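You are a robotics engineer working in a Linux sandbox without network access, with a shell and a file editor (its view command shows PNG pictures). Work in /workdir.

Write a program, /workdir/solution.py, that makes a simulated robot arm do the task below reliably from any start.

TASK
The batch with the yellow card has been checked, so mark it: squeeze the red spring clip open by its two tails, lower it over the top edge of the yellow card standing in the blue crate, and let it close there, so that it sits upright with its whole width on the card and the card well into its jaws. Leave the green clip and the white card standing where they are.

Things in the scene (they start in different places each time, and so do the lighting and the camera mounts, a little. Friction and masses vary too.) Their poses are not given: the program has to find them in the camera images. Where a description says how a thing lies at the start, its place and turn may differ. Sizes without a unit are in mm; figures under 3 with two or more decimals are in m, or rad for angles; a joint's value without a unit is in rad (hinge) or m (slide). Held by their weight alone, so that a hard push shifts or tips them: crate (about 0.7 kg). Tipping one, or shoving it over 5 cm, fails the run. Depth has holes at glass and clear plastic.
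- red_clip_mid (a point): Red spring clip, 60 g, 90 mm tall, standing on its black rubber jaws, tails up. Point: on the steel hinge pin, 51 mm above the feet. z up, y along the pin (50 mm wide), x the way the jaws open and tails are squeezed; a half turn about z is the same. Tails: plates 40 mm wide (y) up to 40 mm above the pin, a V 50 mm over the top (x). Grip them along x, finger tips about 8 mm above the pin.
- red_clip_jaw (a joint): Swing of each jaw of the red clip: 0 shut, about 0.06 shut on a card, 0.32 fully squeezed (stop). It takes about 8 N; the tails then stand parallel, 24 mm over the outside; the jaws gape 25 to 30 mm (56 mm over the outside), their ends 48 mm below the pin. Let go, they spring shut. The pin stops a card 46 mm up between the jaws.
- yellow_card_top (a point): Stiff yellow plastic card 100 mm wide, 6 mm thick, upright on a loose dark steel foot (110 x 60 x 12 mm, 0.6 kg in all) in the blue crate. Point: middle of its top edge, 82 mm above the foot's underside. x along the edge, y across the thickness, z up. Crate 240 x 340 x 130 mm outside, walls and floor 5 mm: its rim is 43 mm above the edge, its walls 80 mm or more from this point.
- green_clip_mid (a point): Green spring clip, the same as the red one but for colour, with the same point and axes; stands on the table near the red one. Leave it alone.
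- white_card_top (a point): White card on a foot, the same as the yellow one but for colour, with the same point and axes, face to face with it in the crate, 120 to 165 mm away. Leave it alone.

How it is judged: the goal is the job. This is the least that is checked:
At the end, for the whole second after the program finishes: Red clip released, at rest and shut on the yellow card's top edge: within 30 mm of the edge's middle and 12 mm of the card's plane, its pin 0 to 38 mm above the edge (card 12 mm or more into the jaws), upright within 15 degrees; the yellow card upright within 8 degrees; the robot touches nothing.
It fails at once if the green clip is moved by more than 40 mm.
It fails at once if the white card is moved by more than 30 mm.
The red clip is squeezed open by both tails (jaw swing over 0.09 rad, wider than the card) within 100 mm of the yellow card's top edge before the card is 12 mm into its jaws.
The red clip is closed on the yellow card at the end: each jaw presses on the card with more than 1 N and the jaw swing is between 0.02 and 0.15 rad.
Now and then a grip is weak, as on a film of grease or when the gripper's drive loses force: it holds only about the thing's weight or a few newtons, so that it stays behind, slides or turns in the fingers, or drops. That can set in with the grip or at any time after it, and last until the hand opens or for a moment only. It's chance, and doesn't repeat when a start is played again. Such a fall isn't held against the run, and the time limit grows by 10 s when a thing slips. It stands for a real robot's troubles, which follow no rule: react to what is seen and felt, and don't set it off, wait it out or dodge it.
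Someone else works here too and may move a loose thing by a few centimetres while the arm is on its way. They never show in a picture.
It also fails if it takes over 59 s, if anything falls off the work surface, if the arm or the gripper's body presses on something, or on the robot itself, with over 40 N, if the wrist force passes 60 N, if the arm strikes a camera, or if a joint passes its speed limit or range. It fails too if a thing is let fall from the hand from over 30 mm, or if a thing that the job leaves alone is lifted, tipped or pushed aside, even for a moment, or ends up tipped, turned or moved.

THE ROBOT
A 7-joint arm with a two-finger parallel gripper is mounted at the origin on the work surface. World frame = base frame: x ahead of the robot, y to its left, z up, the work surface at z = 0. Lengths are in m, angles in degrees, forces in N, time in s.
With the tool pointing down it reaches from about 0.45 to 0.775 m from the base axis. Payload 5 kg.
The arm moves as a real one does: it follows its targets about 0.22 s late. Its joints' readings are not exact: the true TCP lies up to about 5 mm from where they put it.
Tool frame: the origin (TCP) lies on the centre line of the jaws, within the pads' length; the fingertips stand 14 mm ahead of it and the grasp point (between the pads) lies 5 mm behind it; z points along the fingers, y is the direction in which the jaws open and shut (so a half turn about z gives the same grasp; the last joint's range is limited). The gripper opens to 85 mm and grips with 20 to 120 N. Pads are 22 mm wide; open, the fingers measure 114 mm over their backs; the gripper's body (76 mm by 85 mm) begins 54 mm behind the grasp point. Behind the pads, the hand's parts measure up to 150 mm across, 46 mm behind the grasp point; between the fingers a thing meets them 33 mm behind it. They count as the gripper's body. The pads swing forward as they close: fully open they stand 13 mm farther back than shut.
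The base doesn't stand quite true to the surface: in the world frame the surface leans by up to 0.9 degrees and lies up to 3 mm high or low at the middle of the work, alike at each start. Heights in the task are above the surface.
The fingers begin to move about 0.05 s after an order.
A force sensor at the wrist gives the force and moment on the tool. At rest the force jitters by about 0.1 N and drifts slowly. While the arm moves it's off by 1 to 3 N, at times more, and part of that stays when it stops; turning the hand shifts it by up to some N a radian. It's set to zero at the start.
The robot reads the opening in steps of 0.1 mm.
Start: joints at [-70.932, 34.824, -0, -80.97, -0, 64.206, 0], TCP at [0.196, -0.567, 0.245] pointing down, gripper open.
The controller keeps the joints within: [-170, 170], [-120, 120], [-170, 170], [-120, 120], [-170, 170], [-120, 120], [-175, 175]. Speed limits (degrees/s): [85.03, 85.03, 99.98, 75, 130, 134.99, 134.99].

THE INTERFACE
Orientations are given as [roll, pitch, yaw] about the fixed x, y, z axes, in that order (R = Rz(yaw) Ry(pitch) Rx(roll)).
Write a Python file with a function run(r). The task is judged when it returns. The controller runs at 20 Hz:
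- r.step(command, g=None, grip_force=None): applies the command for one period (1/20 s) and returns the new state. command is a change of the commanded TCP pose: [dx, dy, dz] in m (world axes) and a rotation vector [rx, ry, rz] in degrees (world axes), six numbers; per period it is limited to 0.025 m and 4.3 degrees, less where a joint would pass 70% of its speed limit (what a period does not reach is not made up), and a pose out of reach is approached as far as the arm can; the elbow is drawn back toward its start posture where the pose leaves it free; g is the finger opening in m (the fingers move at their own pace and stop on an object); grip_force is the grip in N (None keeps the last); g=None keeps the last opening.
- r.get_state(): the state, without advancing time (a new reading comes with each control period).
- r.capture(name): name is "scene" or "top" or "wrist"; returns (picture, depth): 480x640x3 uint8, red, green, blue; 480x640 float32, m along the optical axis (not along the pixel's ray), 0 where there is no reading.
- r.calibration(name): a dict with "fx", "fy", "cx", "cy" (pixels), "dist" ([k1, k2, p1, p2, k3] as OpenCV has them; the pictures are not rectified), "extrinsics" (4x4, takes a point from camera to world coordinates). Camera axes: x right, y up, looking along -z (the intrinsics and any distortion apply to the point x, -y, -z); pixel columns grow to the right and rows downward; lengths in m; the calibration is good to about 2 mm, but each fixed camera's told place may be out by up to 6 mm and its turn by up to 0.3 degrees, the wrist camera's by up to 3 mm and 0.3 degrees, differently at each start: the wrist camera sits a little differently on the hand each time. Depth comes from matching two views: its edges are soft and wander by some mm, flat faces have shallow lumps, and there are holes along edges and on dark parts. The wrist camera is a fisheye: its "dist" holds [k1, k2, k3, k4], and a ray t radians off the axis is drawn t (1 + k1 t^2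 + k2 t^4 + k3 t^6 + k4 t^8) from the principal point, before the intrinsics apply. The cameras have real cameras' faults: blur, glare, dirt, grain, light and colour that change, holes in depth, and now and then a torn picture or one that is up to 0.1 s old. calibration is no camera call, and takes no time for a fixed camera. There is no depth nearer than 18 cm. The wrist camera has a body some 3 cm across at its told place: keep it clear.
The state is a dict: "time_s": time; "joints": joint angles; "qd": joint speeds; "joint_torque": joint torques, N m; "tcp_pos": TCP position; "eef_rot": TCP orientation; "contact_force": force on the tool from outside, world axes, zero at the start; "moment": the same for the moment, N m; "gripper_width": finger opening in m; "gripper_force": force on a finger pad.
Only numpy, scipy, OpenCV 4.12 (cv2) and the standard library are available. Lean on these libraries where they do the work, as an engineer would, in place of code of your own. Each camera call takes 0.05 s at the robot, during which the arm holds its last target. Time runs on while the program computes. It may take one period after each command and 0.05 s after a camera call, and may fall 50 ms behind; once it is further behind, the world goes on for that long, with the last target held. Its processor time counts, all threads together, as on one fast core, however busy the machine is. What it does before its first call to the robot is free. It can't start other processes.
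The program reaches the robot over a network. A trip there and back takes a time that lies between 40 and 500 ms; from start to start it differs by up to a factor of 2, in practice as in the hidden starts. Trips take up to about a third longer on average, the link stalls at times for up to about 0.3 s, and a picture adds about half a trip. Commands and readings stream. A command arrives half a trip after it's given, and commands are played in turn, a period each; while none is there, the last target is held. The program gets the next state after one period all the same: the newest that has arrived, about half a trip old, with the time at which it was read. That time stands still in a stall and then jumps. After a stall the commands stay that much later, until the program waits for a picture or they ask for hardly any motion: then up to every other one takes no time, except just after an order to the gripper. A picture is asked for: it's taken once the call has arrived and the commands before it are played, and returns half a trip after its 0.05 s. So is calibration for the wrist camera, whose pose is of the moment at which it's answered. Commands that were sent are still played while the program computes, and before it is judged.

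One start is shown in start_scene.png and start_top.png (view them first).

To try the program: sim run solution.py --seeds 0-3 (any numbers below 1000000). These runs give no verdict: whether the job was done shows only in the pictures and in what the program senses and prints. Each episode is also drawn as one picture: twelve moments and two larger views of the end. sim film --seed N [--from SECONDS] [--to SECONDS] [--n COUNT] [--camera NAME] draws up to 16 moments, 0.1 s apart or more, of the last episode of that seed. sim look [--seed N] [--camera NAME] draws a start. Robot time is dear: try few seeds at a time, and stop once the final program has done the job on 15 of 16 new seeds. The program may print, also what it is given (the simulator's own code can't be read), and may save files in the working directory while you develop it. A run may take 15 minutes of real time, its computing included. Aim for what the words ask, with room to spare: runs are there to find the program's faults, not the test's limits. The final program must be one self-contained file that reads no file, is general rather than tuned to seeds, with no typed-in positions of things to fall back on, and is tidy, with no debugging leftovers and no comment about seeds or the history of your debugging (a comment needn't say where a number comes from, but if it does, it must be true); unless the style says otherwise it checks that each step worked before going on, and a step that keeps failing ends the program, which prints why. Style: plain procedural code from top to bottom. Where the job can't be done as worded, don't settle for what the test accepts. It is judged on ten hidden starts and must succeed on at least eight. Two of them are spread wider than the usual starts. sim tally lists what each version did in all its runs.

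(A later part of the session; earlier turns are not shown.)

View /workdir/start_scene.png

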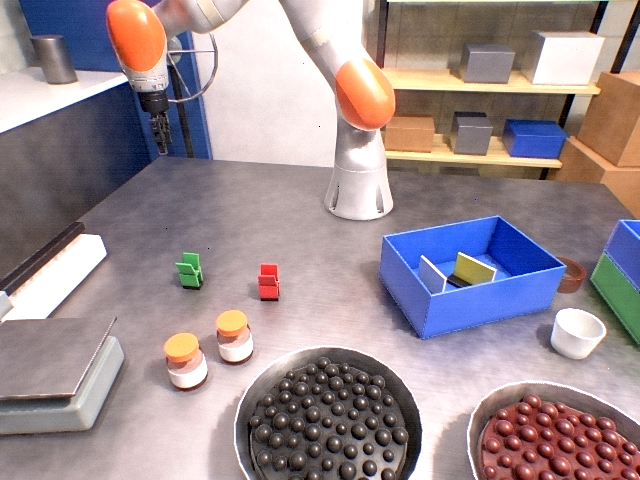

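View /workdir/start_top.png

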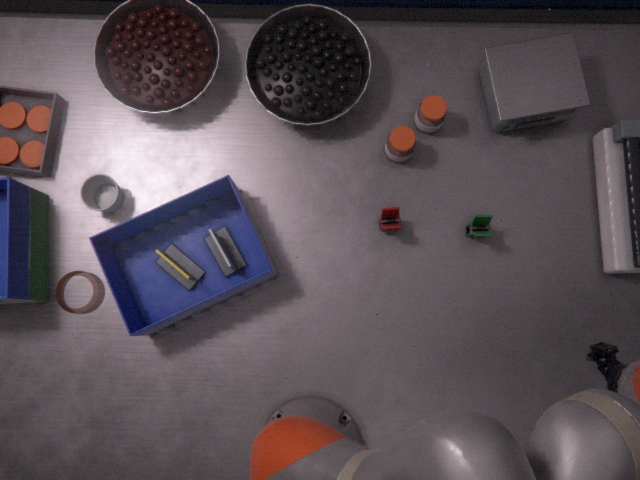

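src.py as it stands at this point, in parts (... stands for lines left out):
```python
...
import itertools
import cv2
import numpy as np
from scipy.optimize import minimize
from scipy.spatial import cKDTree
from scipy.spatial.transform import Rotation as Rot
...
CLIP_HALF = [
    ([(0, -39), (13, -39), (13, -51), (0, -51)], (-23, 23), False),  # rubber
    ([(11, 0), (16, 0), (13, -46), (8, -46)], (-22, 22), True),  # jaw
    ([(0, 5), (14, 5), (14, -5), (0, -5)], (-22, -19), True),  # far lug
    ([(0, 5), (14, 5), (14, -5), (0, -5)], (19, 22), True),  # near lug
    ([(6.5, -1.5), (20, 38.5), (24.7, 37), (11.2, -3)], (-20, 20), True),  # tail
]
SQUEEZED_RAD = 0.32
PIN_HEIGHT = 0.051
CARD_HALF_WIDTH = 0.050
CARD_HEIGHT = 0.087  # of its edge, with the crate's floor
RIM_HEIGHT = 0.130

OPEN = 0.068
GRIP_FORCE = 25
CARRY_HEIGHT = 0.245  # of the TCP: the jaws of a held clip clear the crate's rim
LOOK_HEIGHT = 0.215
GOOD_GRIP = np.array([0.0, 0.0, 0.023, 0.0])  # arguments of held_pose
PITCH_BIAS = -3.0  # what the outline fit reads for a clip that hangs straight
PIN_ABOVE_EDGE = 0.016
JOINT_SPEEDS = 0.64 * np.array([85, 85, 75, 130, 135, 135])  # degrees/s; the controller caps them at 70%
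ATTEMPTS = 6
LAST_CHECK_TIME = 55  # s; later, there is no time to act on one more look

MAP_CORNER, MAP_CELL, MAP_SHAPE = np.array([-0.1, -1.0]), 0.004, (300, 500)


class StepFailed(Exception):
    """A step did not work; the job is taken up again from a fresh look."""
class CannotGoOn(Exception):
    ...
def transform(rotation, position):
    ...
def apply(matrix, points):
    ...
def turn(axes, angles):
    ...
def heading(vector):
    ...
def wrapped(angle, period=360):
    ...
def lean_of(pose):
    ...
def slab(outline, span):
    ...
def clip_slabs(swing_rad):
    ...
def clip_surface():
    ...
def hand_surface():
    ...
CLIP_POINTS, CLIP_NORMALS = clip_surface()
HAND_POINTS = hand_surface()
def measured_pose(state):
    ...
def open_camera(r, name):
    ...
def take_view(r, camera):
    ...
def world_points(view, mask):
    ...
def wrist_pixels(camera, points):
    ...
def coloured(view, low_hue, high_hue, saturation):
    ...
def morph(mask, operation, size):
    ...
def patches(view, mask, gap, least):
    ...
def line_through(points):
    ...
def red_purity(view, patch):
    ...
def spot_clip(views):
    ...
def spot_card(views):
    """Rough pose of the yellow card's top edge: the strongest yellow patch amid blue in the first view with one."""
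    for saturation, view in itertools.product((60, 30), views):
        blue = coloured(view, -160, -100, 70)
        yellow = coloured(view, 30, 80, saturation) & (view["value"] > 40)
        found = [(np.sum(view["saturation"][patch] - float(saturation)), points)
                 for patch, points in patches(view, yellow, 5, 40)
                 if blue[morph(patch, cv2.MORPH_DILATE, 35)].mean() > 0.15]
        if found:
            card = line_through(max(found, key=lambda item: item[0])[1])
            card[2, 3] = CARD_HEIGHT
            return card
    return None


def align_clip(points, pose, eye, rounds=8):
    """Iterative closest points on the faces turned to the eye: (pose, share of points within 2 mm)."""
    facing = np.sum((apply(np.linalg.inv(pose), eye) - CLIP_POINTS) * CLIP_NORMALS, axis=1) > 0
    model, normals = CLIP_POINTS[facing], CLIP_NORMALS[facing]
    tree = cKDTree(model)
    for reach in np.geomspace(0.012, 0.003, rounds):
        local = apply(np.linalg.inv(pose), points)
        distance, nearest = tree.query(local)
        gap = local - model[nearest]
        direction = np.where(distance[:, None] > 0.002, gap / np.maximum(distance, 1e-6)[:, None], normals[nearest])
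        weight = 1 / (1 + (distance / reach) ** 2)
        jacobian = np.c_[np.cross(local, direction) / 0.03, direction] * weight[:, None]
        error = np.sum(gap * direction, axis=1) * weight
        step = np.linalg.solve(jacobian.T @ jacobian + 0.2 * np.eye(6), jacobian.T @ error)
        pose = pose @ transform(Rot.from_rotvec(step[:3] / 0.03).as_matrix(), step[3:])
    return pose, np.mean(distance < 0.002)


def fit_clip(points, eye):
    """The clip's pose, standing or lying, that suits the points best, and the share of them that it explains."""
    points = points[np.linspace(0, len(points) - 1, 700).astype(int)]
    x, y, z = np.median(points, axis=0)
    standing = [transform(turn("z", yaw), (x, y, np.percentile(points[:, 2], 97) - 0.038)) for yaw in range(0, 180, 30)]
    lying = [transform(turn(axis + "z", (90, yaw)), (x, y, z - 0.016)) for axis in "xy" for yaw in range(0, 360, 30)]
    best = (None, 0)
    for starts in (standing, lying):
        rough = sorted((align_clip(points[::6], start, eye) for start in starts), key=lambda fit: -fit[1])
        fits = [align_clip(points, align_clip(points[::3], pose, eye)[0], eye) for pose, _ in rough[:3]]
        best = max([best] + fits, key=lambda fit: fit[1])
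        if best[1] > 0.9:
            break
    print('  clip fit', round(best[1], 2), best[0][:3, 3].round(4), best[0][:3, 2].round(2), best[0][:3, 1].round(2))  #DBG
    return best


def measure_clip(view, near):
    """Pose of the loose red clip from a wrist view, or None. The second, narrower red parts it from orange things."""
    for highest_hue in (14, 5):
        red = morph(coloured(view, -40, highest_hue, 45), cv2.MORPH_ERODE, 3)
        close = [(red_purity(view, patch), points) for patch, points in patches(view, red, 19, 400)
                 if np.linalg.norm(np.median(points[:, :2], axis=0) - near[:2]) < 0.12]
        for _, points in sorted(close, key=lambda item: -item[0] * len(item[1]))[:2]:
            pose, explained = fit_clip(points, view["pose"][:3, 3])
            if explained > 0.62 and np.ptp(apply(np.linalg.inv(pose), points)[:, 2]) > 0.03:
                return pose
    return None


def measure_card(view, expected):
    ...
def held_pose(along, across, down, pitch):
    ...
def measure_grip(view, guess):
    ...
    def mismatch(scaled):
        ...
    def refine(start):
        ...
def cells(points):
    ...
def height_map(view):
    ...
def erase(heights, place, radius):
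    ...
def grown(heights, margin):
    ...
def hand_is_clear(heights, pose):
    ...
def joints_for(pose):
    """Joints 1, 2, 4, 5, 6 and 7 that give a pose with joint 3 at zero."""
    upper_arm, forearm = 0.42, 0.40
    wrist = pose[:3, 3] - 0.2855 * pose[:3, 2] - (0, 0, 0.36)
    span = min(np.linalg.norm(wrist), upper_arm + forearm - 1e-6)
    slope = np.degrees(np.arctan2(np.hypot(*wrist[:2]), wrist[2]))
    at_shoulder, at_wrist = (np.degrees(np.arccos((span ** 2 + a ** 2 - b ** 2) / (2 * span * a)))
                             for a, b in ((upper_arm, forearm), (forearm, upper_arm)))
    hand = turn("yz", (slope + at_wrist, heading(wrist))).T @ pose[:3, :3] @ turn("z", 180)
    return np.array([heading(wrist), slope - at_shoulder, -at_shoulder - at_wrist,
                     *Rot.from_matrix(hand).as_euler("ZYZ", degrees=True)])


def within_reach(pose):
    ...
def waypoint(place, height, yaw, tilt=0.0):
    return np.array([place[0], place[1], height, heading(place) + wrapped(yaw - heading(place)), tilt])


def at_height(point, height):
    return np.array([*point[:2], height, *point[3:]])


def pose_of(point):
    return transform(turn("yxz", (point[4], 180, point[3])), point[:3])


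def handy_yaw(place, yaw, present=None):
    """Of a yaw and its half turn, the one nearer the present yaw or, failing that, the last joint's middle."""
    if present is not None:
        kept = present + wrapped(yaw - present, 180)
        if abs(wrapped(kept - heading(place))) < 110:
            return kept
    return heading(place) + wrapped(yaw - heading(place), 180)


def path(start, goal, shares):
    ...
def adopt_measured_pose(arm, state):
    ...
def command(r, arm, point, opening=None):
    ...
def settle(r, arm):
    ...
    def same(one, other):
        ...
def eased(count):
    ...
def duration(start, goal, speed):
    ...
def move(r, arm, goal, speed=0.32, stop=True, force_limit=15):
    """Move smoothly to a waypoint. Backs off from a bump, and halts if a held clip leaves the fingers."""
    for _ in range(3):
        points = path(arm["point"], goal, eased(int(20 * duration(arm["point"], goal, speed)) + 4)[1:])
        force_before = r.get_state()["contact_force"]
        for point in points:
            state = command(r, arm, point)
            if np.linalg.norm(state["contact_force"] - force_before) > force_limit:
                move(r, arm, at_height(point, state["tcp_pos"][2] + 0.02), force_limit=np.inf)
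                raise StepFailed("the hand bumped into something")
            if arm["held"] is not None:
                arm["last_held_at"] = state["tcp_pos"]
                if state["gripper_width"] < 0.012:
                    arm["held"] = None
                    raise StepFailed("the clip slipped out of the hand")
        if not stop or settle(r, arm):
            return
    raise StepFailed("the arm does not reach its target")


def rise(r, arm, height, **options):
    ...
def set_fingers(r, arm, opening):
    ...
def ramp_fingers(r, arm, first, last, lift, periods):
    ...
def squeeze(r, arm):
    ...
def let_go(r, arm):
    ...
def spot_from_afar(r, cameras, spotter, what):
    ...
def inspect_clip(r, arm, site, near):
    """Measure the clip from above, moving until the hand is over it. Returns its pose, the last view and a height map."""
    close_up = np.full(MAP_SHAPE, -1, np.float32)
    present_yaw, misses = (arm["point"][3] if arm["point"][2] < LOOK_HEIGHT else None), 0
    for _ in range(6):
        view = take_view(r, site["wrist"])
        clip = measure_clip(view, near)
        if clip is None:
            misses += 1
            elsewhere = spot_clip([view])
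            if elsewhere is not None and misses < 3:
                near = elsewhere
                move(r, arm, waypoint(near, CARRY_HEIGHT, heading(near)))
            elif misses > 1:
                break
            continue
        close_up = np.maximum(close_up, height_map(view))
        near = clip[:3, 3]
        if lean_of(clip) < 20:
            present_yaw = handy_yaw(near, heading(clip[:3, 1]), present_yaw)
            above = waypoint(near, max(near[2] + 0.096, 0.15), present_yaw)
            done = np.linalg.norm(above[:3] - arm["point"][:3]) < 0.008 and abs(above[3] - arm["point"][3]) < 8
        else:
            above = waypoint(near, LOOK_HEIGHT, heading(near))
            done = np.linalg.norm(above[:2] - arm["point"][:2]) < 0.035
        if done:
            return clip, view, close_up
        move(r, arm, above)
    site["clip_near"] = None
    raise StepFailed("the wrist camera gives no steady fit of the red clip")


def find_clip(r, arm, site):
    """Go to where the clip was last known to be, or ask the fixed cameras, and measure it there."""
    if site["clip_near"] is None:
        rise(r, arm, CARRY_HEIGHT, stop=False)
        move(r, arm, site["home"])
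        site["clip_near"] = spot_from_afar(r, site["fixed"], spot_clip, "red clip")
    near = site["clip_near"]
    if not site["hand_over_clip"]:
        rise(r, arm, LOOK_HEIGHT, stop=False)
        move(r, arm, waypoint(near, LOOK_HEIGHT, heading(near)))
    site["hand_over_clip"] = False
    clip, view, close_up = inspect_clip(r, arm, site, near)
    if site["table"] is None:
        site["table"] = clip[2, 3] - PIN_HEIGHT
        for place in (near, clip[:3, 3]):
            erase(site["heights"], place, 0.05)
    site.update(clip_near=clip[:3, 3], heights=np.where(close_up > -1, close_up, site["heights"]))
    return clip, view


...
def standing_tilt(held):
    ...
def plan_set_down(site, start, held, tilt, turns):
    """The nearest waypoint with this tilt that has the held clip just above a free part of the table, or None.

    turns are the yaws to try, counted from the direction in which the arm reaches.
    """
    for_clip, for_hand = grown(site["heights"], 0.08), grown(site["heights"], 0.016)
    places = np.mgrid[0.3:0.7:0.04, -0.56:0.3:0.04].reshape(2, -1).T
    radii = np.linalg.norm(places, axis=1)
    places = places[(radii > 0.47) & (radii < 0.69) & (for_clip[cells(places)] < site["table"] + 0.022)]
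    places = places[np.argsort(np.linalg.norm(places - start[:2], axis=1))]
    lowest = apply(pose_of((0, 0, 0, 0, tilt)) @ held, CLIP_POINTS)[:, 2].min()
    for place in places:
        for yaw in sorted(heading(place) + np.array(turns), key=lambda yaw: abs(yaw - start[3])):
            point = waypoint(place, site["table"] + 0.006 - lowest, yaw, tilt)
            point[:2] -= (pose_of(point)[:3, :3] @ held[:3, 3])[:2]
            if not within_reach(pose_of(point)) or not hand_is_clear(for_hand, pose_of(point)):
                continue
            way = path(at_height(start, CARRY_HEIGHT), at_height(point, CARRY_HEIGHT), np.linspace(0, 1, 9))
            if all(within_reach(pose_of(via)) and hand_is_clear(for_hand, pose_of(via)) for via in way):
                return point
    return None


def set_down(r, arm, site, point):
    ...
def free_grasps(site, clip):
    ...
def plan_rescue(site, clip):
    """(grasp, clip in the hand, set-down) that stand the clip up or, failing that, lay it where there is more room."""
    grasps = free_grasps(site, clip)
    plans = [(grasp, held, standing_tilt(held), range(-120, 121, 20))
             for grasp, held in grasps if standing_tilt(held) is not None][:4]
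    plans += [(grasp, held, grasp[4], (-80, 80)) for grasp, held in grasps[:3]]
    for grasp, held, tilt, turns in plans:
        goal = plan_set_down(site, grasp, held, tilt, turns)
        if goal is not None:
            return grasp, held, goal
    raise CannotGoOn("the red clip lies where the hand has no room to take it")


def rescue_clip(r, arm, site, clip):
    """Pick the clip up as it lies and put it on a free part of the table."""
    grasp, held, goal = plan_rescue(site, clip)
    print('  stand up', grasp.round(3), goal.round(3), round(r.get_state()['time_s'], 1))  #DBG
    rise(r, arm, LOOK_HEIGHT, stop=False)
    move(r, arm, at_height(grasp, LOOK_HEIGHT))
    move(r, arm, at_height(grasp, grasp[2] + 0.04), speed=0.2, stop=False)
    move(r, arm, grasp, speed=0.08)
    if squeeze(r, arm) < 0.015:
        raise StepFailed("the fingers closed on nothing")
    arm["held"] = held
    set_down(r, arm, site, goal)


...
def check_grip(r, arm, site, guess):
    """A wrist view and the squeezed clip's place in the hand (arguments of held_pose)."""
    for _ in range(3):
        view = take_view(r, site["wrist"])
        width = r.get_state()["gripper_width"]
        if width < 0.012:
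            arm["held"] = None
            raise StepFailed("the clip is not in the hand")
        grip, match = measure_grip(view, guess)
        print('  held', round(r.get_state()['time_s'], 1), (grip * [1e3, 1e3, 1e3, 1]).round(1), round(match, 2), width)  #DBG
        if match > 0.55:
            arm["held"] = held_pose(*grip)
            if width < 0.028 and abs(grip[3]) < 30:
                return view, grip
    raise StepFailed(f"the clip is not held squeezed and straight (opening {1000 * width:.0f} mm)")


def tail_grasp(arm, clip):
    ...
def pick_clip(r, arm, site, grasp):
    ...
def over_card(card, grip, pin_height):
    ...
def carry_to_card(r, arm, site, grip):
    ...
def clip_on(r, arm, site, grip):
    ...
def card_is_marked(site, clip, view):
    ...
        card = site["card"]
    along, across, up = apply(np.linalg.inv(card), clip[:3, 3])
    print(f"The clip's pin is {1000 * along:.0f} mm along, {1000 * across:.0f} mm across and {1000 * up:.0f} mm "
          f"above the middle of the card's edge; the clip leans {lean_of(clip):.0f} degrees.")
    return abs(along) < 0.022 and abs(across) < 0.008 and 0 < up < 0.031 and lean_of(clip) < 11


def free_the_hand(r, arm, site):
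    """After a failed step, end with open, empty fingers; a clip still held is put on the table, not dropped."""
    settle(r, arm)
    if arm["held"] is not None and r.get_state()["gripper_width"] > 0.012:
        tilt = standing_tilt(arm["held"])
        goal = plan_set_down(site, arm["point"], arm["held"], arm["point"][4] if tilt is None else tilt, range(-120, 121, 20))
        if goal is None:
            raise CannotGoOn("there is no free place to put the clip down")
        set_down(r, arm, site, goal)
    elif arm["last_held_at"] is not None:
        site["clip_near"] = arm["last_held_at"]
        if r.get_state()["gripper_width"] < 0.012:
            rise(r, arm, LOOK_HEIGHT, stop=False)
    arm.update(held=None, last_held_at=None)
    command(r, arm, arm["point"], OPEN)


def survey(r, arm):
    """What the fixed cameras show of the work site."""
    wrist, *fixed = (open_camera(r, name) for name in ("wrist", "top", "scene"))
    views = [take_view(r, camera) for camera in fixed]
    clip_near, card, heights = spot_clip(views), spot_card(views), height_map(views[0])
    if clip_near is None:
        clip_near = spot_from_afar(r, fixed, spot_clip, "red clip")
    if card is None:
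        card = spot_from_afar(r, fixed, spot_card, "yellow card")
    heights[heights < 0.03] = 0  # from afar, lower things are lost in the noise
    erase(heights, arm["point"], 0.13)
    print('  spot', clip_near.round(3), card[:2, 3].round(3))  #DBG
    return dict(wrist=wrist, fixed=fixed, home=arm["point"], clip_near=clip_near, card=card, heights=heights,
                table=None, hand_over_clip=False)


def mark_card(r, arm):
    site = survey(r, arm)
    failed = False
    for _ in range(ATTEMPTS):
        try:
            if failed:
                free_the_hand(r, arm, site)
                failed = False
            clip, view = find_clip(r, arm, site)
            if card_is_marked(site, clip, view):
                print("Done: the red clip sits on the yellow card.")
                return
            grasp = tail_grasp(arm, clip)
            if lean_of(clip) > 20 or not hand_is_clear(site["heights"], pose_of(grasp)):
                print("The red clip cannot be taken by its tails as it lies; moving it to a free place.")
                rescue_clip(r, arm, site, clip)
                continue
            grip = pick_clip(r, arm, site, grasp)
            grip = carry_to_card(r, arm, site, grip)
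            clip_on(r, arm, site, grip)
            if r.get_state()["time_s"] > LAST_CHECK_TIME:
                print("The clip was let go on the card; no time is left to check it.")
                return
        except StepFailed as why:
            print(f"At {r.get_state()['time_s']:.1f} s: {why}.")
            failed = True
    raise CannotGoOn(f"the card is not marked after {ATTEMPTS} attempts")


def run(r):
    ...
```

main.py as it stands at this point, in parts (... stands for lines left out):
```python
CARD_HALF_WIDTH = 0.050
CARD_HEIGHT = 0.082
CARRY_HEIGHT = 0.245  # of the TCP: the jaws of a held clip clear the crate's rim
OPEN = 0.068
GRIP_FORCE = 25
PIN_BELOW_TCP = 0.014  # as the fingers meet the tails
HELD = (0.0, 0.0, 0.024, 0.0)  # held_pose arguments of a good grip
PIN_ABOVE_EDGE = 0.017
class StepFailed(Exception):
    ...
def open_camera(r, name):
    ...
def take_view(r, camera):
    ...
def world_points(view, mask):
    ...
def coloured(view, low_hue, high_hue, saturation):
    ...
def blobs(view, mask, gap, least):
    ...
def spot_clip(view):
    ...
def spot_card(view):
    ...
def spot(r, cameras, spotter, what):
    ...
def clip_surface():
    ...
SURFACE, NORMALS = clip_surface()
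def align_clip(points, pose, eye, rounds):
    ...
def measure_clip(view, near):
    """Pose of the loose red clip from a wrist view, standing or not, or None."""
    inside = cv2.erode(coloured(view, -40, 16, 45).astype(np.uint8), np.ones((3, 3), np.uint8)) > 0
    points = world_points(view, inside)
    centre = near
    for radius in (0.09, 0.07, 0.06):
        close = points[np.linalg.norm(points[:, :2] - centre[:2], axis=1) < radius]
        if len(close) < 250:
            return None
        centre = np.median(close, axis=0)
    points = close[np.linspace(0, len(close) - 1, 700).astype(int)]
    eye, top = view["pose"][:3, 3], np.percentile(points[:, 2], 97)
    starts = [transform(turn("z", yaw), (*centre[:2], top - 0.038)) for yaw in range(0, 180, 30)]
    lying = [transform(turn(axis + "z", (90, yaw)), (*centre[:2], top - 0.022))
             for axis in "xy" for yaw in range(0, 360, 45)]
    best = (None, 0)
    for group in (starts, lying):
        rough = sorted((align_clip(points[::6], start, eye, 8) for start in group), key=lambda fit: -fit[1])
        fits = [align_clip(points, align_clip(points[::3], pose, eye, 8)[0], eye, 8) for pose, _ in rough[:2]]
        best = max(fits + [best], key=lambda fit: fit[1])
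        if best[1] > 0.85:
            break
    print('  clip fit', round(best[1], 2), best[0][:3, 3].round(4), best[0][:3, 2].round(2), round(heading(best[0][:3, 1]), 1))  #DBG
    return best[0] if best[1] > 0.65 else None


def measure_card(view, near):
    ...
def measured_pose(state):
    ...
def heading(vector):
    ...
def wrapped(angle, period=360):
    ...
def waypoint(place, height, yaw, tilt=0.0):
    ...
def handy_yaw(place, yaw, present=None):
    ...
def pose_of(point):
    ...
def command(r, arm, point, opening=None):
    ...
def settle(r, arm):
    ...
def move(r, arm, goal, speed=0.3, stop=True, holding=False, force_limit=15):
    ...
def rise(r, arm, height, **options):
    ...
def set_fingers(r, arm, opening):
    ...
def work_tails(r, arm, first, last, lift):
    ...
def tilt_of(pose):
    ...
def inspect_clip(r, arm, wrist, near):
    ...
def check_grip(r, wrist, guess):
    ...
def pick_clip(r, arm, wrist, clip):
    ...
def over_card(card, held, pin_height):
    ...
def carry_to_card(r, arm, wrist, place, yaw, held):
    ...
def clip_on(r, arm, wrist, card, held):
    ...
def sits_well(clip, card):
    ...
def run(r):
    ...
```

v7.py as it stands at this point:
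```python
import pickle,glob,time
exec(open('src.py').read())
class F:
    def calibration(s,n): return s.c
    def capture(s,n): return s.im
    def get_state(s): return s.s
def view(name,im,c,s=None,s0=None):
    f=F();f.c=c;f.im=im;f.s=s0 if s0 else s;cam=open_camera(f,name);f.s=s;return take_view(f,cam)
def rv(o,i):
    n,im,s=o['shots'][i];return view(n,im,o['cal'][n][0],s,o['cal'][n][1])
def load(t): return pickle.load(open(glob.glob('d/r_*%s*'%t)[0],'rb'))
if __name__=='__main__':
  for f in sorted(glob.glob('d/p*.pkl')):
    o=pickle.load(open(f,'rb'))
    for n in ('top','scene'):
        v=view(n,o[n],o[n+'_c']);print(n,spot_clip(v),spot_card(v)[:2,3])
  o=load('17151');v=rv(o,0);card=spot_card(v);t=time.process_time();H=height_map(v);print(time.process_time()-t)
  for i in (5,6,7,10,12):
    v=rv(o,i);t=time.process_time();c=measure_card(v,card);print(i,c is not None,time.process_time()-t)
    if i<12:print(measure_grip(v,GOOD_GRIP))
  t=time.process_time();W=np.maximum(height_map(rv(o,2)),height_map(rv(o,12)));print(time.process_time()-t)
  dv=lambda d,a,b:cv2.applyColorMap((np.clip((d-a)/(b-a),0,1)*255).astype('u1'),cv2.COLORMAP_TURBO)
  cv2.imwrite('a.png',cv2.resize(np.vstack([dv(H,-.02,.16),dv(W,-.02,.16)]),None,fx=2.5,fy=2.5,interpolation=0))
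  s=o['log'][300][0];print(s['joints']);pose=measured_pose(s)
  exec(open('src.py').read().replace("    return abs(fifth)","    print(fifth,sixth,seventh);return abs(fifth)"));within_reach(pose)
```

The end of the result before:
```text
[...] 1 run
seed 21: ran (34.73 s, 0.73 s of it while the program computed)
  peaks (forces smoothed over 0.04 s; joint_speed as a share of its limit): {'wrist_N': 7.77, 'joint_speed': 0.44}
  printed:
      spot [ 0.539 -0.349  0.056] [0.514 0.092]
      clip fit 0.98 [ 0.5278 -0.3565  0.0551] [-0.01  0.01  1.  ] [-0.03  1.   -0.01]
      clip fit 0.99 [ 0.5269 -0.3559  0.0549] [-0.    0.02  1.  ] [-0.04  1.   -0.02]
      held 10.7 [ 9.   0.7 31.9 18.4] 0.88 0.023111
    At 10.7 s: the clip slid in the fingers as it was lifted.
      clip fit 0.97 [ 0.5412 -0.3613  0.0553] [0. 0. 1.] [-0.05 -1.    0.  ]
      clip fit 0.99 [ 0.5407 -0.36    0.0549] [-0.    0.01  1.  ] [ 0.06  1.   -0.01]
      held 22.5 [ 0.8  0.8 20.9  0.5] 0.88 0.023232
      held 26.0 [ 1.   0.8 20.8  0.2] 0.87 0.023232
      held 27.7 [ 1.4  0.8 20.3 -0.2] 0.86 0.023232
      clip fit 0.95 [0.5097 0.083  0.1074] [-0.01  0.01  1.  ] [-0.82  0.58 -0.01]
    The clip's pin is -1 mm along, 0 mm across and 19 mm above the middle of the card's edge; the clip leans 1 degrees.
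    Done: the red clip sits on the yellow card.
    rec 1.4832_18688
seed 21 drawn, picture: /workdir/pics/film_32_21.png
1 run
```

```bash
cd /workdir; python3 - <<'E'
import pickle,glob,cv2,numpy as np
o=pickle.load(open(glob.glob('d/r_*18582*')[0],'rb'))
T=[]
for n,(im,d),s in o['shots'][-8:]:
    t=im[...,::-1].copy();cv2.putText(t,'%.1f %s'%(s['time_s'],s['tcp_pos'].round(3)),(5,15),0,.5,(0,255,255));T.append(cv2.resize(t,(480,360)))
cv2.imwrite('a.png',np.vstack([np.hstack(T[:4]),np.hstack(T[4:])]))
E
```

View /workdir/a.png

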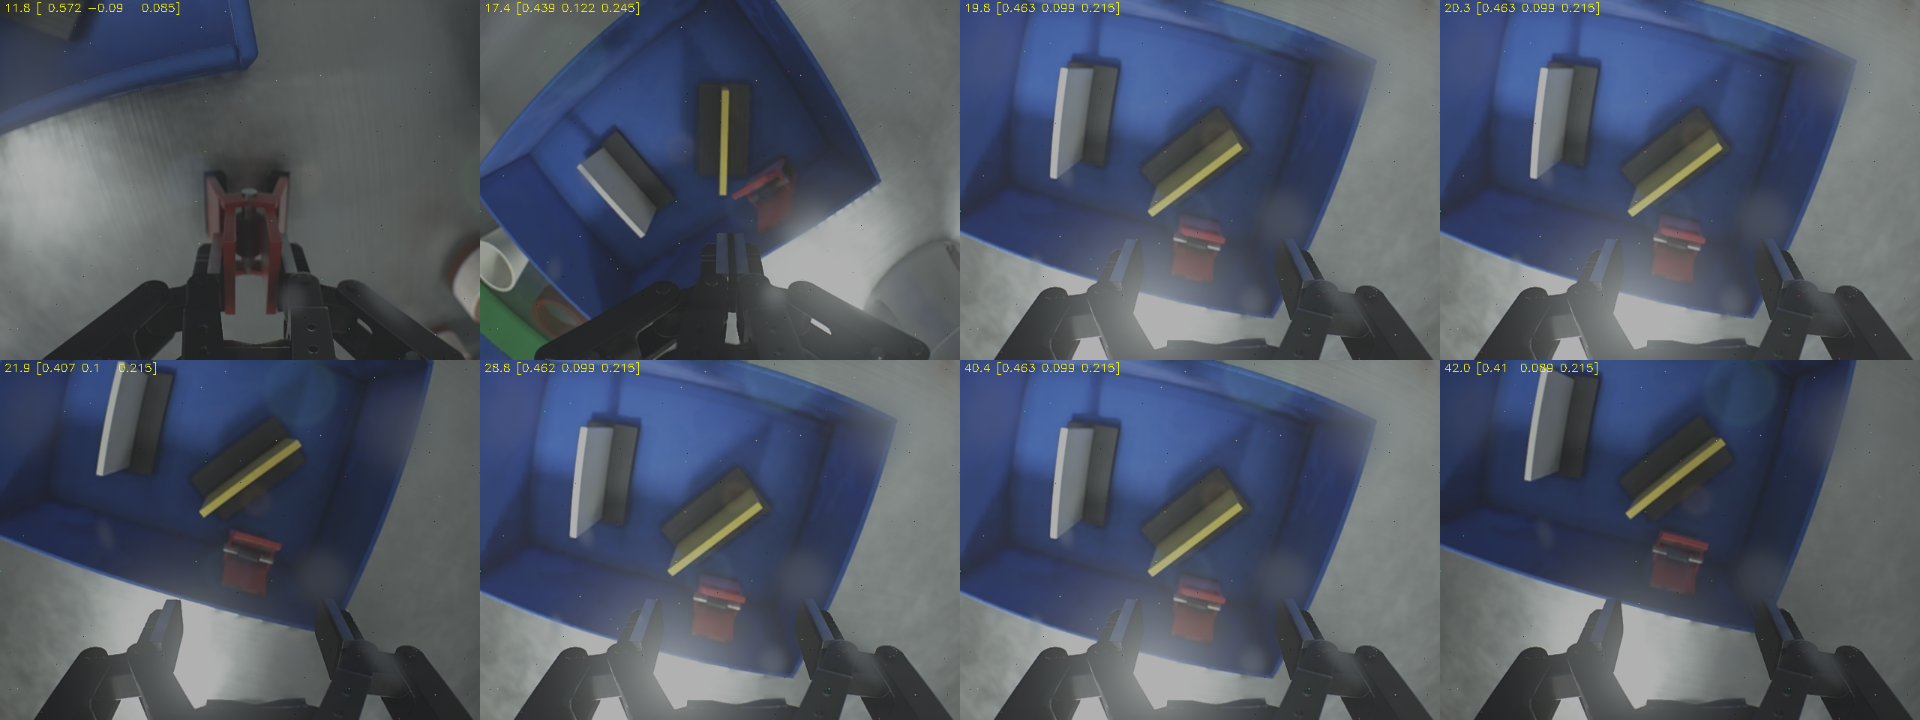

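```bash
cd /workdir; python3 - <<'E'
s=open('src.py').read()
def rep(a,b,new):
    global s
    i=s.index(a);j=s.index(b,i);s=s[:i]+new+s[j:]
rep("def align_clip","    facing =",'''def seen_through(view, pose):
    """Share of the clip, were it at this pose, behind which the wrist camera sees something."""
    local = apply(np.linalg.inv(view["pose"]) @ pose, CLIP_POINTS[::7])
    columns, rows = np.clip(wrist_pixels(view["camera"], local).round(), 0, (639, 479)).astype(int).T
    depth = view["depth"][rows, columns]
    return np.sum(depth > 0.008 - local[:, 2]) / max(np.sum(depth > 0), 1)


def align_clip(view, points, pose, rounds=8):
    """Iterative closest points on the faces turned to the camera: (pose, score of at most 1)."""
    eye = view["pose"][:3, 3]
''')
s=s.replace("    return pose, np.mean(distance < 0.002)","    return pose, np.mean(distance < 0.002) - seen_through(view, pose)")
s=s.replace('''def fit_clip(points, eye):
    """The clip's pose, standing or lying, that suits the points best, and the share of them that it explains."""''','''def fit_clip(view, points):
    """The clip's pose, standing or lying, that suits the points best, and its score."""''')
s=s.replace("align_clip(points[::6], start, eye)","align_clip(view, points[::6], start)").replace("align_clip(points, align_clip(points[::3], pose, eye)[0], eye)","align_clip(view, points, align_clip(view, points[::3], pose)[0])")
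s=s.replace("best = (None, 0)","best = (None, -np.inf)").replace("best[1] > 0.9:","best[1] > 0.85:")
rep("        close = [(red_purity","    return None",'''        all_red = world_points(view, red)
        close = [(red_purity(view, patch) * len(points), np.median(points, axis=0))
                 for patch, points in patches(view, red, 19, 300)
                 if np.linalg.norm(np.median(points[:, :2], axis=0) - near[:2]) < 0.12]
        for _, centre in sorted(close, key=lambda item: -item[0])[:2]:
            pose, score = fit_clip(view, all_red[np.linalg.norm(all_red - centre, axis=1) < 0.07])
            if score > 0.6:
                return pose
''')
rep("def pose_of","def handy_yaw",'''def pose_of(point):
    """The hand's pose at a waypoint. Close to the base the wrist leans outward, to keep the elbow off its limit."""
    radius = np.hypot(*point[:2])
    too_close = max(0.43 - np.hypot(radius, point[2] + TOOL_LENGTH - SHOULDER_HEIGHT), 0)
    lean = Rot.from_rotvec(np.array([-point[1], point[0], 0]) / radius * too_close / TOOL_LENGTH).as_matrix()
    return transform(lean @ turn("yxz", (point[4], 180, point[3])), point[:3])


''')
s=s.replace("0.2855 * pose[:3, 2] - (0, 0, 0.36)","TOOL_LENGTH * pose[:3, 2] - (0, 0, SHOULDER_HEIGHT)")
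s=s.replace("OPEN = 0.068\n","SHOULDER_HEIGHT = 0.36\nTOOL_LENGTH = 0.2855  # from the wrist's centre to the TCP\nOPEN = 0.068\n")
s=s.replace("pose_of((0, 0, 0, 0, tilt)) @ held","transform(turn(\"yx\", (tilt, 180)), 0) @ held")
s=s.replace('''leaves the fingers."""
    for _ in range(3):''','''leaves the fingers."""
    if not -119 < joints_for(pose_of(goal))[2] < -10:
        raise StepFailed("a target is out of the arm's reach")
    for _ in range(3):''')
s=s.replace('''        near = clip[:3, 3]
        if lean_of''','''        site["clip_near"] = near = clip[:3, 3]
        if lean_of''')
s=s.replace('site.update(clip_near=clip[:3, 3], heights=np.where(close_up > -1, close_up, site["heights"]))','site["heights"] = np.where(close_up > -1, close_up, site["heights"])')
s=s.replace('''            if lean_of(clip) > 20 or not hand_is_clear(site["heights"], pose_of(grasp)):''','''            _P = apply(pose_of(grasp), HAND_POINTS); print('  clearance', [round(float((_P[:, 2] - grown(site["heights"], m)[cells(_P)]).min()), 3) for m in (0, .008, .016)])  #DBG
            if lean_of(clip) > 20 or not within_reach(pose_of(grasp)) or not hand_is_clear(site["heights"], pose_of(grasp)):''')
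open('src.py','w').write(s)
E
cat > v11.py <<'E'
exec(open('v7.py').read().split("if __name__")[0])
np.set_printoptions(suppress=True)
for t,ids in (('18582',range(-6,0)),('18543',(-2,-1)),('17802',(-2,-1)),('18352',(4,5,9,10)),('18278',(-2,-1)),('17151',(2,3,12)),('1.4432_18090',(4,5))):
    o=load(t);print(t)
    for i in ids:
        v=rv(o,i);t0=time.process_time();n=spot_clip([v]);measure_clip(v,o['shots'][i][2]['tcp_pos'] if n is None else n)
for r in (.44,.42,.40,.37):print(joints_for(pose_of(waypoint((r,0),.07,30))).round(),within_reach(pose_of(waypoint((r,0),.07,30))))
E
OPENBLAS_NUM_THREADS=1 python3 v11.py
```

```text
18582
  clip fit 0.33 [0.3988 0.0873 0.0724] [ 0.9   0.09 -0.43] [ 0.43 -0.01  0.9 ]
  clip fit 0.33 [0.3988 0.0873 0.0724] [ 0.9   0.09 -0.43] [ 0.43 -0.01  0.9 ]
  clip fit 0.34 [0.3992 0.0873 0.0722] [ 0.91  0.09 -0.41] [0.41 0.01 0.91]
  clip fit 0.34 [0.3992 0.0873 0.0722] [ 0.91  0.09 -0.41] [0.41 0.01 0.91]
  clip fit 0.94 [0.3791 0.0872 0.0584] [0.13 0.   0.99] [ 0.03  1.   -0.01]
  clip fit 0.27 [0.4068 0.0839 0.0783] [ 1.   -0.02  0.06] [0.02 1.   0.05]
  clip fit 0.27 [0.4068 0.0839 0.0783] [ 1.   -0.02  0.06] [0.02 1.   0.05]
  clip fit 0.32 [0.4004 0.0879 0.0718] [ 0.9   0.15 -0.4 ] [0.41 0.01 0.91]
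  clip fit 0.32 [0.4004 0.0879 0.0718] [ 0.9   0.15 -0.4 ] [0.41 0.01 0.91]
  clip fit 0.95 [0.3792 0.0862 0.0583] [ 0.13 -0.01  0.99] [0.03 1.   0.01]
18543
  clip fit 0.89 [0.4641 0.1663 0.0296] [-0.97  0.23  0.11] [-0.25 -0.93 -0.27]
  clip fit 0.92 [0.463  0.1682 0.0306] [-0.96  0.24  0.12] [-0.26 -0.92 -0.28]
17802
  clip fit 0.82 [ 0.5552 -0.2775  0.0188] [ 0.98 -0.11 -0.18] [ 0.11  0.99 -0.01]
  clip fit 0.95 [ 0.5296 -0.2745  0.0233] [-0.99  0.08  0.12] [-0.08 -1.    0.  ]
18352
  clip fit 0.96 [ 0.4133 -0.446   0.0551] [-0.01  0.01  1.  ] [-0.99 -0.13 -0.01]
  clip fit 0.99 [ 0.4127 -0.4466  0.0553] [-0.01  0.    1.  ] [-0.99 -0.14 -0.01]
  clip fit 0.97 [0.5146 0.3133 0.0307] [0.24 0.93 0.26] [-0.97  0.25 -0.01]
  clip fit 0.96 [0.5143 0.3133 0.0305] [0.24 0.93 0.27] [-0.97  0.26 -0.01]
18278
  clip fit 0.94 [0.4044 0.0518 0.0335] [-0.82 -0.55 -0.16] [-0.15 -0.08  0.99]
  clip fit 0.98 [0.4045 0.0537 0.0337] [-0.87 -0.46 -0.17] [-0.15 -0.09  0.99]
17151
  clip fit 0.97 [ 0.5073 -0.278   0.0542] [-0.02  0.01  1.  ] [-0.54  0.84 -0.02]
  clip fit 0.98 [ 0.5074 -0.2773  0.0543] [-0.01  0.01  1.  ] [-0.54  0.84 -0.01]
  clip fit 0.94 [0.4831 0.3267 0.1076] [-0.01  0.    1.  ] [-1.   -0.   -0.01]
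1.4432_18090
  clip fit 0.84 [ 0.5461 -0.1653  0.0292] [ 0.99 -0.14  0.07] [-0.07  0.03  1.  ]
  clip fit 0.91 [ 0.5467 -0.1649  0.0291] [ 0.99 -0.15  0.06] [-0.06  0.01  1.  ]
[   0.   35. -115.   -0.   30.  -30.] True
[   0.   34. -117.   -0.   31.  -30.] True
[   0.   35. -117.   -0.   35.  -30.] True
[   0.   35. -117.   -0.   40.  -30.] True
```

```bash
cd /workdir; (cat src.py; echo "DZ=.013;TILT=-16;IGNORE=1"; cat skew.py rec.py) > dev.py; sim run dev.py --seeds 20-20 | grep -v "card fit"; cat src.py rec.py > dev.py; sim run dev.py --seeds 22-29 | grep -v "card fit"
```

```text
seed 20: ran (23.41 s, 0.55 s of it while the program computed)
  peaks (forces smoothed over 0.04 s; joint_speed as a share of its limit): {'wrist_N': 13.93, 'joint_speed': 0.49}; upsets: ['red_clip was moved 26 mm at 2.4 s']
  printed:
      spot [ 0.374 -0.277  0.072] [0.473 0.066]
      clip fit 0.94 [ 0.3526 -0.2537  0.0556] [-0.01  0.02  1.  ] [-0.96 -0.3  -0.  ]
      clip fit 0.98 [ 0.354  -0.2545  0.0554] [-0.01  0.01  1.  ] [-0.96 -0.28 -0.01]
      clearance [0.051, 0.051, 0.051]
      held 10.8 [ 8.2  0.5 37.1 16.1] 0.85 0.023111
    DEV ignored the clip slid in the fingers as it was lifted
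      held 14.1 [ 8.7  0.9 35.1 14.2] 0.86 0.023111
      held 15.9 [ 8.9  0.9 34.6 13.7] 0.87 0.023111
      clip fit 0.94 [0.4762 0.0697 0.1114] [-0.06  0.02  1.  ] [-0.99  0.16 -0.06]
    The clip's pin is 0 mm along, -0 mm across and 22 mm above the middle of the card's edge; the clip leans 4 degrees.
    Done: the red clip sits on the yellow card.
    rec 1.4860_18832
seed 20 drawn, picture: /workdir/pics/film_33_20.png
1 run
seed 22: ran (22.12 s, 0.39 s of it while the program computed)
  peaks (forces smoothed over 0.04 s; joint_speed as a share of its limit): {'wrist_N': 10.53, 'joint_speed': 0.54}
  printed:
      spot [ 0.433 -0.474  0.064] [ 0.434 -0.036]
      clip fit 0.97 [ 0.4403 -0.4721  0.055 ] [-0.01  0.01  1.  ] [-0.87  0.5  -0.01]
      clip fit 0.98 [ 0.4401 -0.4727  0.0548] [-0.01  0.01  1.  ] [-0.87  0.5  -0.01]
      clearance [0.05, 0.05, 0.05]
      held 9.5 [ 0.3  1.  22.5  0. ] 0.86 0.023232
      held 13.0 [ 1.1  1.2 20.8  0.1] 0.89 0.023232
      held 14.7 [ 1.2  1.2 20.7  0. ] 0.9 0.023232
      clip fit 0.93 [ 0.4253 -0.0382  0.1078] [-0.01  0.    1.  ] [-1.    0.01 -0.01]
    The clip's pin is -2 mm along, 0 mm across and 19 mm above the middle of the card's edge; the clip leans 0 degrees.
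    Done: the red clip sits on the yellow card.
    rec 1.4569_18892
seed 23: ran (22.81 s, 0.51 s of it while the program computed)
  peaks (forces smoothed over 0.04 s; joint_speed as a share of its limit): {'wrist_N': 8.84, 'joint_speed': 0.43}; upsets: ['red_clip was moved 27 mm at 2.9 s']
  printed:
      spot [ 0.594 -0.121  0.051] [0.497 0.263]
      clip fit 0.97 [ 0.6135 -0.1062  0.0548] [-0.01  0.01  1.  ] [-0.89  0.45 -0.01]
      clip fit 0.97 [ 0.6135 -0.1055  0.0547] [-0.01  0.01  1.  ] [-0.89  0.45 -0.01]
      clearance [0.052, 0.051, 0.051]
      held 10.3 [ 1.9  1.2 19.5  0.6] 0.89 0.023232
      held 13.9 [ 1.8  1.2 19.7 -0.4] 0.87 0.023232
      held 15.8 [ 2.1  1.2 19.7 -0.8] 0.87 0.023232
      clip fit 0.94 [0.479  0.269  0.1073] [-0.  0.  1.] [-0.96  0.27 -0.  ]
    The clip's pin is -3 mm along, -0 mm across and 19 mm above the middle of the card's edge; the clip leans 0 degrees.
    Done: the red clip sits on the yellow card.
    rec 1.4489_18896
seed 24: ran (22.36 s, 0.44 s of it while the program computed)
  peaks (forces smoothed over 0.04 s; joint_speed as a share of its limit): {'wrist_N': 10.02, 'joint_speed': 0.49}; upsets: ['red_clip was moved 35 mm at 2.5 s']
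  printed:
      spot [ 0.474 -0.246  0.056] [0.513 0.276]
      clip fit 0.97 [ 0.4495 -0.2623  0.0525] [-0.01  0.    1.  ] [-0.98 -0.2  -0.01]
      clip fit 0.98 [ 0.4481 -0.2616  0.0526] [-0.    0.01  1.  ] [-0.98 -0.2  -0.  ]
      clearance [0.052, 0.051, 0.051]
      held 9.9 [ 1.7 -1.3 20.9 -0.9] 0.85 0.023232
      held 13.8 [ 1.1 -1.3 21.3 -0.2] 0.81 0.023232
      held 15.5 [ 1.7 -1.3 20.8 -0.8] 0.82 0.023232
      clip fit 0.94 [0.5209 0.2703 0.1038] [0. 0. 1.] [-0.88 -0.47  0.  ]
    The clip's pin is -2 mm along, 0 mm across and 18 mm above the middle of the card's edge; the clip leans 0 degrees.
    Done: the red clip sits on the yellow card.
    rec 1.4734_18894
seed 25: ran (22.72 s, 0.42 s of it while the program computed)
  peaks (forces smoothed over 0.04 s; joint_speed as a share of its limit): {'wrist_N': 6.46, 'joint_speed': 0.44}
  printed:
      spot [ 0.47  -0.181  0.052] [0.479 0.154]
      clip fit 0.94 [ 0.4778 -0.1801  0.0526] [-0.01  0.    1.  ] [-0.95  0.32 -0.01]
      clip fit 0.97 [ 0.4774 -0.1802  0.0529] [-0.01  0.01  1.  ] [-0.95  0.31 -0.01]
      clearance [0.052, 0.051, 0.051]
      held 10.3 [ 3.  -0.8 18.1 -0.8] 0.88 0.023232
      held 13.6 [ 1.6 -0.8 19.7 -0.3] 0.85 0.023232
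      held 15.5 [ 2.4 -0.8 19.2 -0.9] 0.85 0.023232
      clip fit 0.95 [0.4822 0.1568 0.1034] [-0.01  0.    1.  ] [-0.99  0.13 -0.01]
    The clip's pin is -2 mm along, -1 mm across and 16 mm above the middle of the card's edge; the clip leans 1 degrees.
    Done: the red clip sits on the yellow card.
    rec 1.4765_18896
seed 26: ran (23.5 s, 0.54 s of it while the program computed)
  peaks (forces smoothed over 0.04 s; joint_speed as a share of its limit): {'wrist_N': 7.8, 'joint_speed': 0.39}
  printed:
      spot [ 0.561 -0.397  0.053] [0.525 0.013]
      clip fit 0.97 [ 0.5485 -0.4039  0.0561] [-0.01  0.01  1.  ] [-0.42  0.91 -0.01]
      clip fit 0.97 [ 0.5496 -0.403   0.0559] [-0.01  0.01  1.  ] [-0.41  0.91 -0.02]
      clearance [0.052, 0.05, 0.05]
      held 9.9 [ 0.4  0.3 21.6 -0.7] 0.9 0.023232
      held 14.8 [ 0.5  0.1 21.5 -1.2] 0.9 0.023232
      held 16.5 [ 0.6  0.1 21.3 -1.3] 0.9 0.023232
      clip fit 0.93 [0.5347 0.0069 0.1088] [-0.01 -0.01  1.  ] [0.16 0.99 0.01]
    The clip's pin is -1 mm along, -1 mm across and 19 mm above the middle of the card's edge; the clip leans 1 degrees.
    Done: the red clip sits on the yellow card.
    rec 1.4646_18947
seed 27: ran (25.17 s, 0.79 s of it while the program computed)
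  peaks (forces smoothed over 0.04 s; joint_speed as a share of its limit): {'wrist_N': 7.1, 'joint_speed': 0.42}; upsets: ['red_clip was moved 32 mm at 3.1 s']
  printed:
      spot [ 0.537 -0.129  0.065] [0.449 0.317]
      clip fit 0.96 [ 0.5054 -0.1161  0.051 ] [-0.01  0.01  1.  ] [-0.64  0.77 -0.01]
      clip fit 0.97 [ 0.504  -0.1143  0.051 ] [-0.    0.01  1.  ] [-0.65  0.76 -0.01]
      clearance [0.052, 0.052, 0.052]
      held 10.9 [ 1.   2.7 21.7 -0.3] 0.9 0.023232
      held 15.6 [ 0.8  2.7 20.  -0.4] 0.88 0.023232
      held 17.5 [ 0.2  2.7 20.7 -0.2] 0.87 0.023232
      clip fit 0.93 [0.4502 0.3231 0.1028] [-0.01 -0.01  1.  ] [-0.07 -1.   -0.01]
    The clip's pin is -0 mm along, 1 mm across and 18 mm above the middle of the card's edge; the clip leans 1 degrees.
    Done: the red clip sits on the yellow card.
    rec 1.4754_18948
seed 28: ran (23.1 s, 0.58 s of it while the program computed)
  peaks (forces smoothed over 0.04 s; joint_speed as a share of its limit): {'wrist_N': 11.21, 'joint_speed': 0.41}
  printed:
      spot [ 0.621 -0.245  0.053] [0.575 0.179]
      clip fit 0.95 [ 0.6156 -0.258   0.0523] [-0.01  0.01  1.  ] [-0.36  0.93 -0.02]
      clip fit 0.98 [ 0.6153 -0.2583  0.0521] [-0.01  0.01  1.  ] [ 0.36 -0.93  0.02]
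      clearance [0.052, 0.051, 0.051]
      held 9.9 [ 1.  -0.2 21.   0.1] 0.89 0.023232
      held 14.4 [-1.6 -0.  22.6 -0.2] 0.85 0.023232
      held 16.0 [-1.4 -0.  22.4 -0.2] 0.83 0.023232
      clip fit 0.93 [0.584  0.1797 0.1076] [-0.04 -0.03  1.  ] [0.35 0.94 0.04]
    The clip's pin is 2 mm along, 0 mm across and 22 mm above the middle of the card's edge; the clip leans 3 degrees.
    Done: the red clip sits on the yellow card.
    rec 1.4771_18955
seed 29: ran (21.15 s, 0.69 s of it while the program computed)
  peaks (forces smoothed over 0.04 s; joint_speed as a share of its limit): {'wrist_N': 10.44, 'joint_speed': 0.4}
  printed:
      spot [ 0.508 -0.236  0.048] [0.594 0.126]
      clip fit 0.97 [ 0.5055 -0.2397  0.0555] [-0.01  0.01  1.  ] [-0.69  0.73 -0.02]
      clip fit 0.98 [ 0.5053 -0.2388  0.0553] [0. 0. 1.] [-0.69  0.72 -0.  ]
      clearance [0.051, 0.051, 0.051]
      held 9.2 [ 0.7  0.9 20.9  0.7] 0.86 0.023232
      held 12.7 [ 0.9  0.9 20.9  0.4] 0.92 0.023232
      held 14.3 [ 1.1  1.1 20.9  0.1] 0.91 0.023232
      clip fit 0.93 [0.5954 0.1236 0.1089] [-0.01 -0.    1.  ] [-0.74 -0.67 -0.01]
    The clip's pin is -1 mm along, 0 mm across and 19 mm above the middle of the card's edge; the clip leans 1 degrees.
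    Done: the red clip sits on the yellow card.
    rec 1.4410_18952
seed 22 drawn, picture: /workdir/pics/film_41_22.png
seed 23 drawn, picture: /workdir/pics/film_41_23.png
seed 24 drawn, picture: /workdir/pics/film_41_24.png
seed 25 drawn, picture: /workdir/pics/film_41_25.png
seed 26 drawn, picture: /workdir/pics/film_41_26.png
seed 27 drawn, picture: /workdir/pics/film_41_27.png
seed 28 drawn, picture: /workdir/pics/film_41_28.png
seed 29 drawn, picture: /workdir/pics/film_41_29.png
8 run
```

```bash
cd /workdir; python3 - <<'E'
s=open('src.py').read()
def rep(a,b,new):
    global s
    i=s.index(a);j=s.index(b,i);s=s[:i]+new+s[j:]
s=s.replace('''        force_before = r.get_state()["contact_force"]
''','''        before = r.get_state()
''').replace('- force_before)','- before["contact_force"])')
s=s.replace('''                    raise StepFailed("the clip slipped out of the hand")
''','''                    raise StepFailed("the clip slipped out of the hand")
                if state["gripper_width"] > before["gripper_width"] + 0.006:
                    raise StepFailed("the clip is pushing the fingers open")
''').replace("halts if a held clip leaves the fingers.","halts if the grip on a held clip gives way.")
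s=s.replace('''        if match > 0.55:
            arm["held"] = held_pose(*grip)
            if width < 0.028 and abs(grip[3]) < 30:''','''        if width < 0.028 and match > 0.55:
            arm["held"] = held_pose(*grip)
            if abs(grip[3]) < 30:''')
rep("def free_the_hand","def survey",'''def put_back(r, arm, site):
    """Stand the held clip on the table: where it is, if it is upright just above the table, else on a free place."""
    clip = arm["pose"] @ arm["held"]
    if lean_of(clip) < 10 and clip[2, 3] < site["table"] + PIN_HEIGHT + 0.015:
        let_go(r, arm)
        site["clip_near"] = clip[:3, 3]
        return
    tilt = standing_tilt(arm["held"])
    goal = plan_set_down(site, arm["point"], arm["held"], arm["point"][4] if tilt is None else tilt, ANY_TURN)
    if goal is None:
        raise CannotGoOn("there is no free place to put the clip down")
    set_down(r, arm, site, goal)


def free_the_hand(r, arm, site):
    """After a failed step, end with open, empty fingers and the best guess of where the clip is."""
    settle(r, arm)
    if arm["held"] is not None and r.get_state()["gripper_width"] > 0.012:
        put_back(r, arm, site)
    elif arm["last_held_at"] is not None:
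        site["clip_near"] = arm["last_held_at"]
    arm.update(held=None, last_held_at=None)
    site["hand_over_clip"] = False
    rise(r, arm, LOOK_HEIGHT, stop=False)
    command(r, arm, arm["point"], OPEN)


''')
s=s.replace("standing_tilt(held), range(-120, 121, 20))","standing_tilt(held), ANY_TURN)")
s=s.replace("ATTEMPTS = 6\n","ANY_TURN = range(-120, 121, 20)  # yaws of the hand, counted from the direction in which the arm reaches\nATTEMPTS = 6\n")
s=s.replace('''    if squeeze(r, arm) < 0.015:
        raise StepFailed("the fingers closed on nothing")
''','''    arm["last_held_at"] = grasp[:3]
    if squeeze(r, arm) < 0.015:
        raise StepFailed("the fingers closed on nothing")
''')
open('src.py','w').write(s)
E
cat > two.py <<'E'

_pr=plan_rescue; _stt=standing_tilt
def plan_rescue(site,clip):
    global standing_tilt
    standing_tilt=_stt if _st.get('two') else (lambda h:None); _st['two']=1
    try: return _pr(site,clip)
    finally: standing_tilt=_stt
E
cat > weak.py <<'E'

# dev only: first squeeze stops short; second grip opens part way during the carry
_cmd=command; _st=dict(n=0,t=0); _sq=squeeze
def squeeze(r,arm):
    _st['n']+=1; return _sq(r,arm)
def command(r,arm,point,opening=None):
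    if _st['n']==1 and opening is not None: opening=max(opening,.046)
    if _st['n']==2 and arm['held'] is not None and point[2]>.24 and not _st['t']: _st['t']=1; opening=.036
    return _cmd(r,arm,point,opening)
E
(cat src.py; echo "DROPZ=.2;DROPY=-1"; cat drop.py two.py rec.py) > dev.py; sim run dev.py --seeds 15-15 | grep -v "card fit"; cat src.py weak.py rec.py > dev.py; sim run dev.py --seeds 30-30 | grep -v "card fit"
```

```text
seed 15: stopped at 59.00 s: out of time (59.0 s, 1.0 s of it while the program computed)
  peaks (forces smoothed over 0.04 s; joint_speed as a share of its limit): {'wrist_N': 13.15, 'joint_speed': 0.62}
  printed:
      spot [ 0.522 -0.193  0.049] [0.511 0.108]
      clip fit 0.96 [ 0.5159 -0.1982  0.0558] [0.   0.01 1.  ] [-0.36  0.93 -0.01]
      clip fit 0.99 [ 0.5176 -0.199   0.0554] [-0.    0.01  1.  ] [ 0.36 -0.93  0.01]
      clearance [0.051, 0.051, 0.051]
      held 10.4 [ 1.1 -1.6 21.4 -0.3] 0.87 0.023232
    DEV DROP [  0.518  -0.199   0.208 -68.844   0.   ]
    At 11.4 s: the clip is pushing the fingers open.
      clip fit 0.94 [ 0.4436 -0.2305  0.0254] [-0.91 -0.39  0.14] [ 0.4  -0.92  0.01]
      clip fit 0.94 [ 0.4431 -0.2313  0.0257] [-0.91 -0.39  0.15] [ 0.4  -0.92  0.02]
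      clearance [0.009, 0.009, 0.008]
    The red clip cannot be taken by its tails as it lies; moving it to a free place.
      stand up [ 0.44  -0.232  0.031 23.421 30.   ] [ 4.5800e-01 -2.4200e-01  3.6000e-02  5.2447e+01  3.0000e+01] 16.3
      clip fit 0.95 [ 0.4618 -0.2371  0.0249] [-0.61 -0.78  0.13] [ 0.79 -0.62  0.01]
      clearance [0.008, 0.007, 0.003]
    The red clip cannot be taken by its tails as it lies; moving it to a free place.
      stand up [ 4.5900e-01 -2.4000e-01  2.9000e-02  5.1739e+01  4.5000e+01] [  0.462  -0.237   0.066  52.447 -37.335] 33.5
      clip fit 0.96 [ 0.4592 -0.2417  0.0558] [-0.01  0.01  1.  ] [-0.8   0.6  -0.02]
      clip fit 0.98 [ 0.46   -0.2421  0.0557] [-0.01  0.01  1.  ] [-0.8   0.59 -0.01]
      clearance [0.052, 0.051, 0.05]
      held 56.7 [ 1.  -1.7 21.9 -0.2] 0.87 0.023232
    rec 1.4717_19134
seed 15 drawn, picture: /workdir/pics/film_42_15.png
1 run
seed 30: ran (52.53 s, 0.99 s of it while the program computed)
  peaks (forces smoothed over 0.04 s; joint_speed as a share of its limit): {'wrist_N': 8.27, 'joint_speed': 0.46}
  printed:
      spot [ 0.483 -0.39   0.052] [0.496 0.039]
      clip fit 0.95 [ 0.4692 -0.3985  0.0535] [-0.01  0.01  1.  ] [ 0.13  0.99 -0.01]
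      clip fit 0.98 [ 0.4705 -0.397   0.0534] [-0.01  0.01  1.  ] [-0.13 -0.99  0.01]
      clearance [0.051, 0.051, 0.051]
      held 11.0 [  7.5  -0.9  -9.6 -37.7] 0.61 0.046101
      held 11.5 [  3.7  -0.1  -1.  -38.2] 0.61 0.046101
      held 11.9 [  6.3  -0.2  -8.4 -38.7] 0.61 0.046101
    At 11.9 s: the clip is not held squeezed and straight (opening 46 mm).
      clip fit 0.96 [ 0.4698 -0.3984  0.0536] [-0.01  0.03  1.  ] [ 0.12  0.99 -0.02]
      clip fit 0.98 [ 0.4711 -0.3973  0.0534] [-0.01  0.02  1.  ] [-0.11 -0.99  0.01]
      clearance [0.051, 0.051, 0.051]
      held 22.3 [ 1.6  0.9 19.7  0.8] 0.91 0.023232
    At 23.4 s: the clip is pushing the fingers open.
      clip fit 0.95 [ 0.4592 -0.3987  0.0537] [-0.02  0.02  1.  ] [ 0.19  0.98 -0.02]
      clip fit 0.97 [ 0.4607 -0.3975  0.0534] [-0.01  0.02  1.  ] [-0.2  -0.98  0.01]
      clearance [0.051, 0.05, 0.05]
      held 38.2 [ 1.6  0.9 20.   0.5] 0.9 0.023232
      held 43.1 [ 0.9  0.9 20.4 -0.9] 0.9 0.023232
      held 45.0 [ 0.9  0.9 19.8  0.2] 0.89 0.023232
      clip fit 0.95 [0.5007 0.0382 0.105 ] [-0.02 -0.    1.  ] [-0.77 -0.64 -0.02]
    The clip's pin is -1 mm along, 0 mm across and 18 mm above the middle of the card's edge; the clip leans 1 degrees.
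    Done: the red clip sits on the yellow card.
    rec 1.4443_19247
seed 30 drawn, picture: /workdir/pics/film_43_30.png
1 run
```

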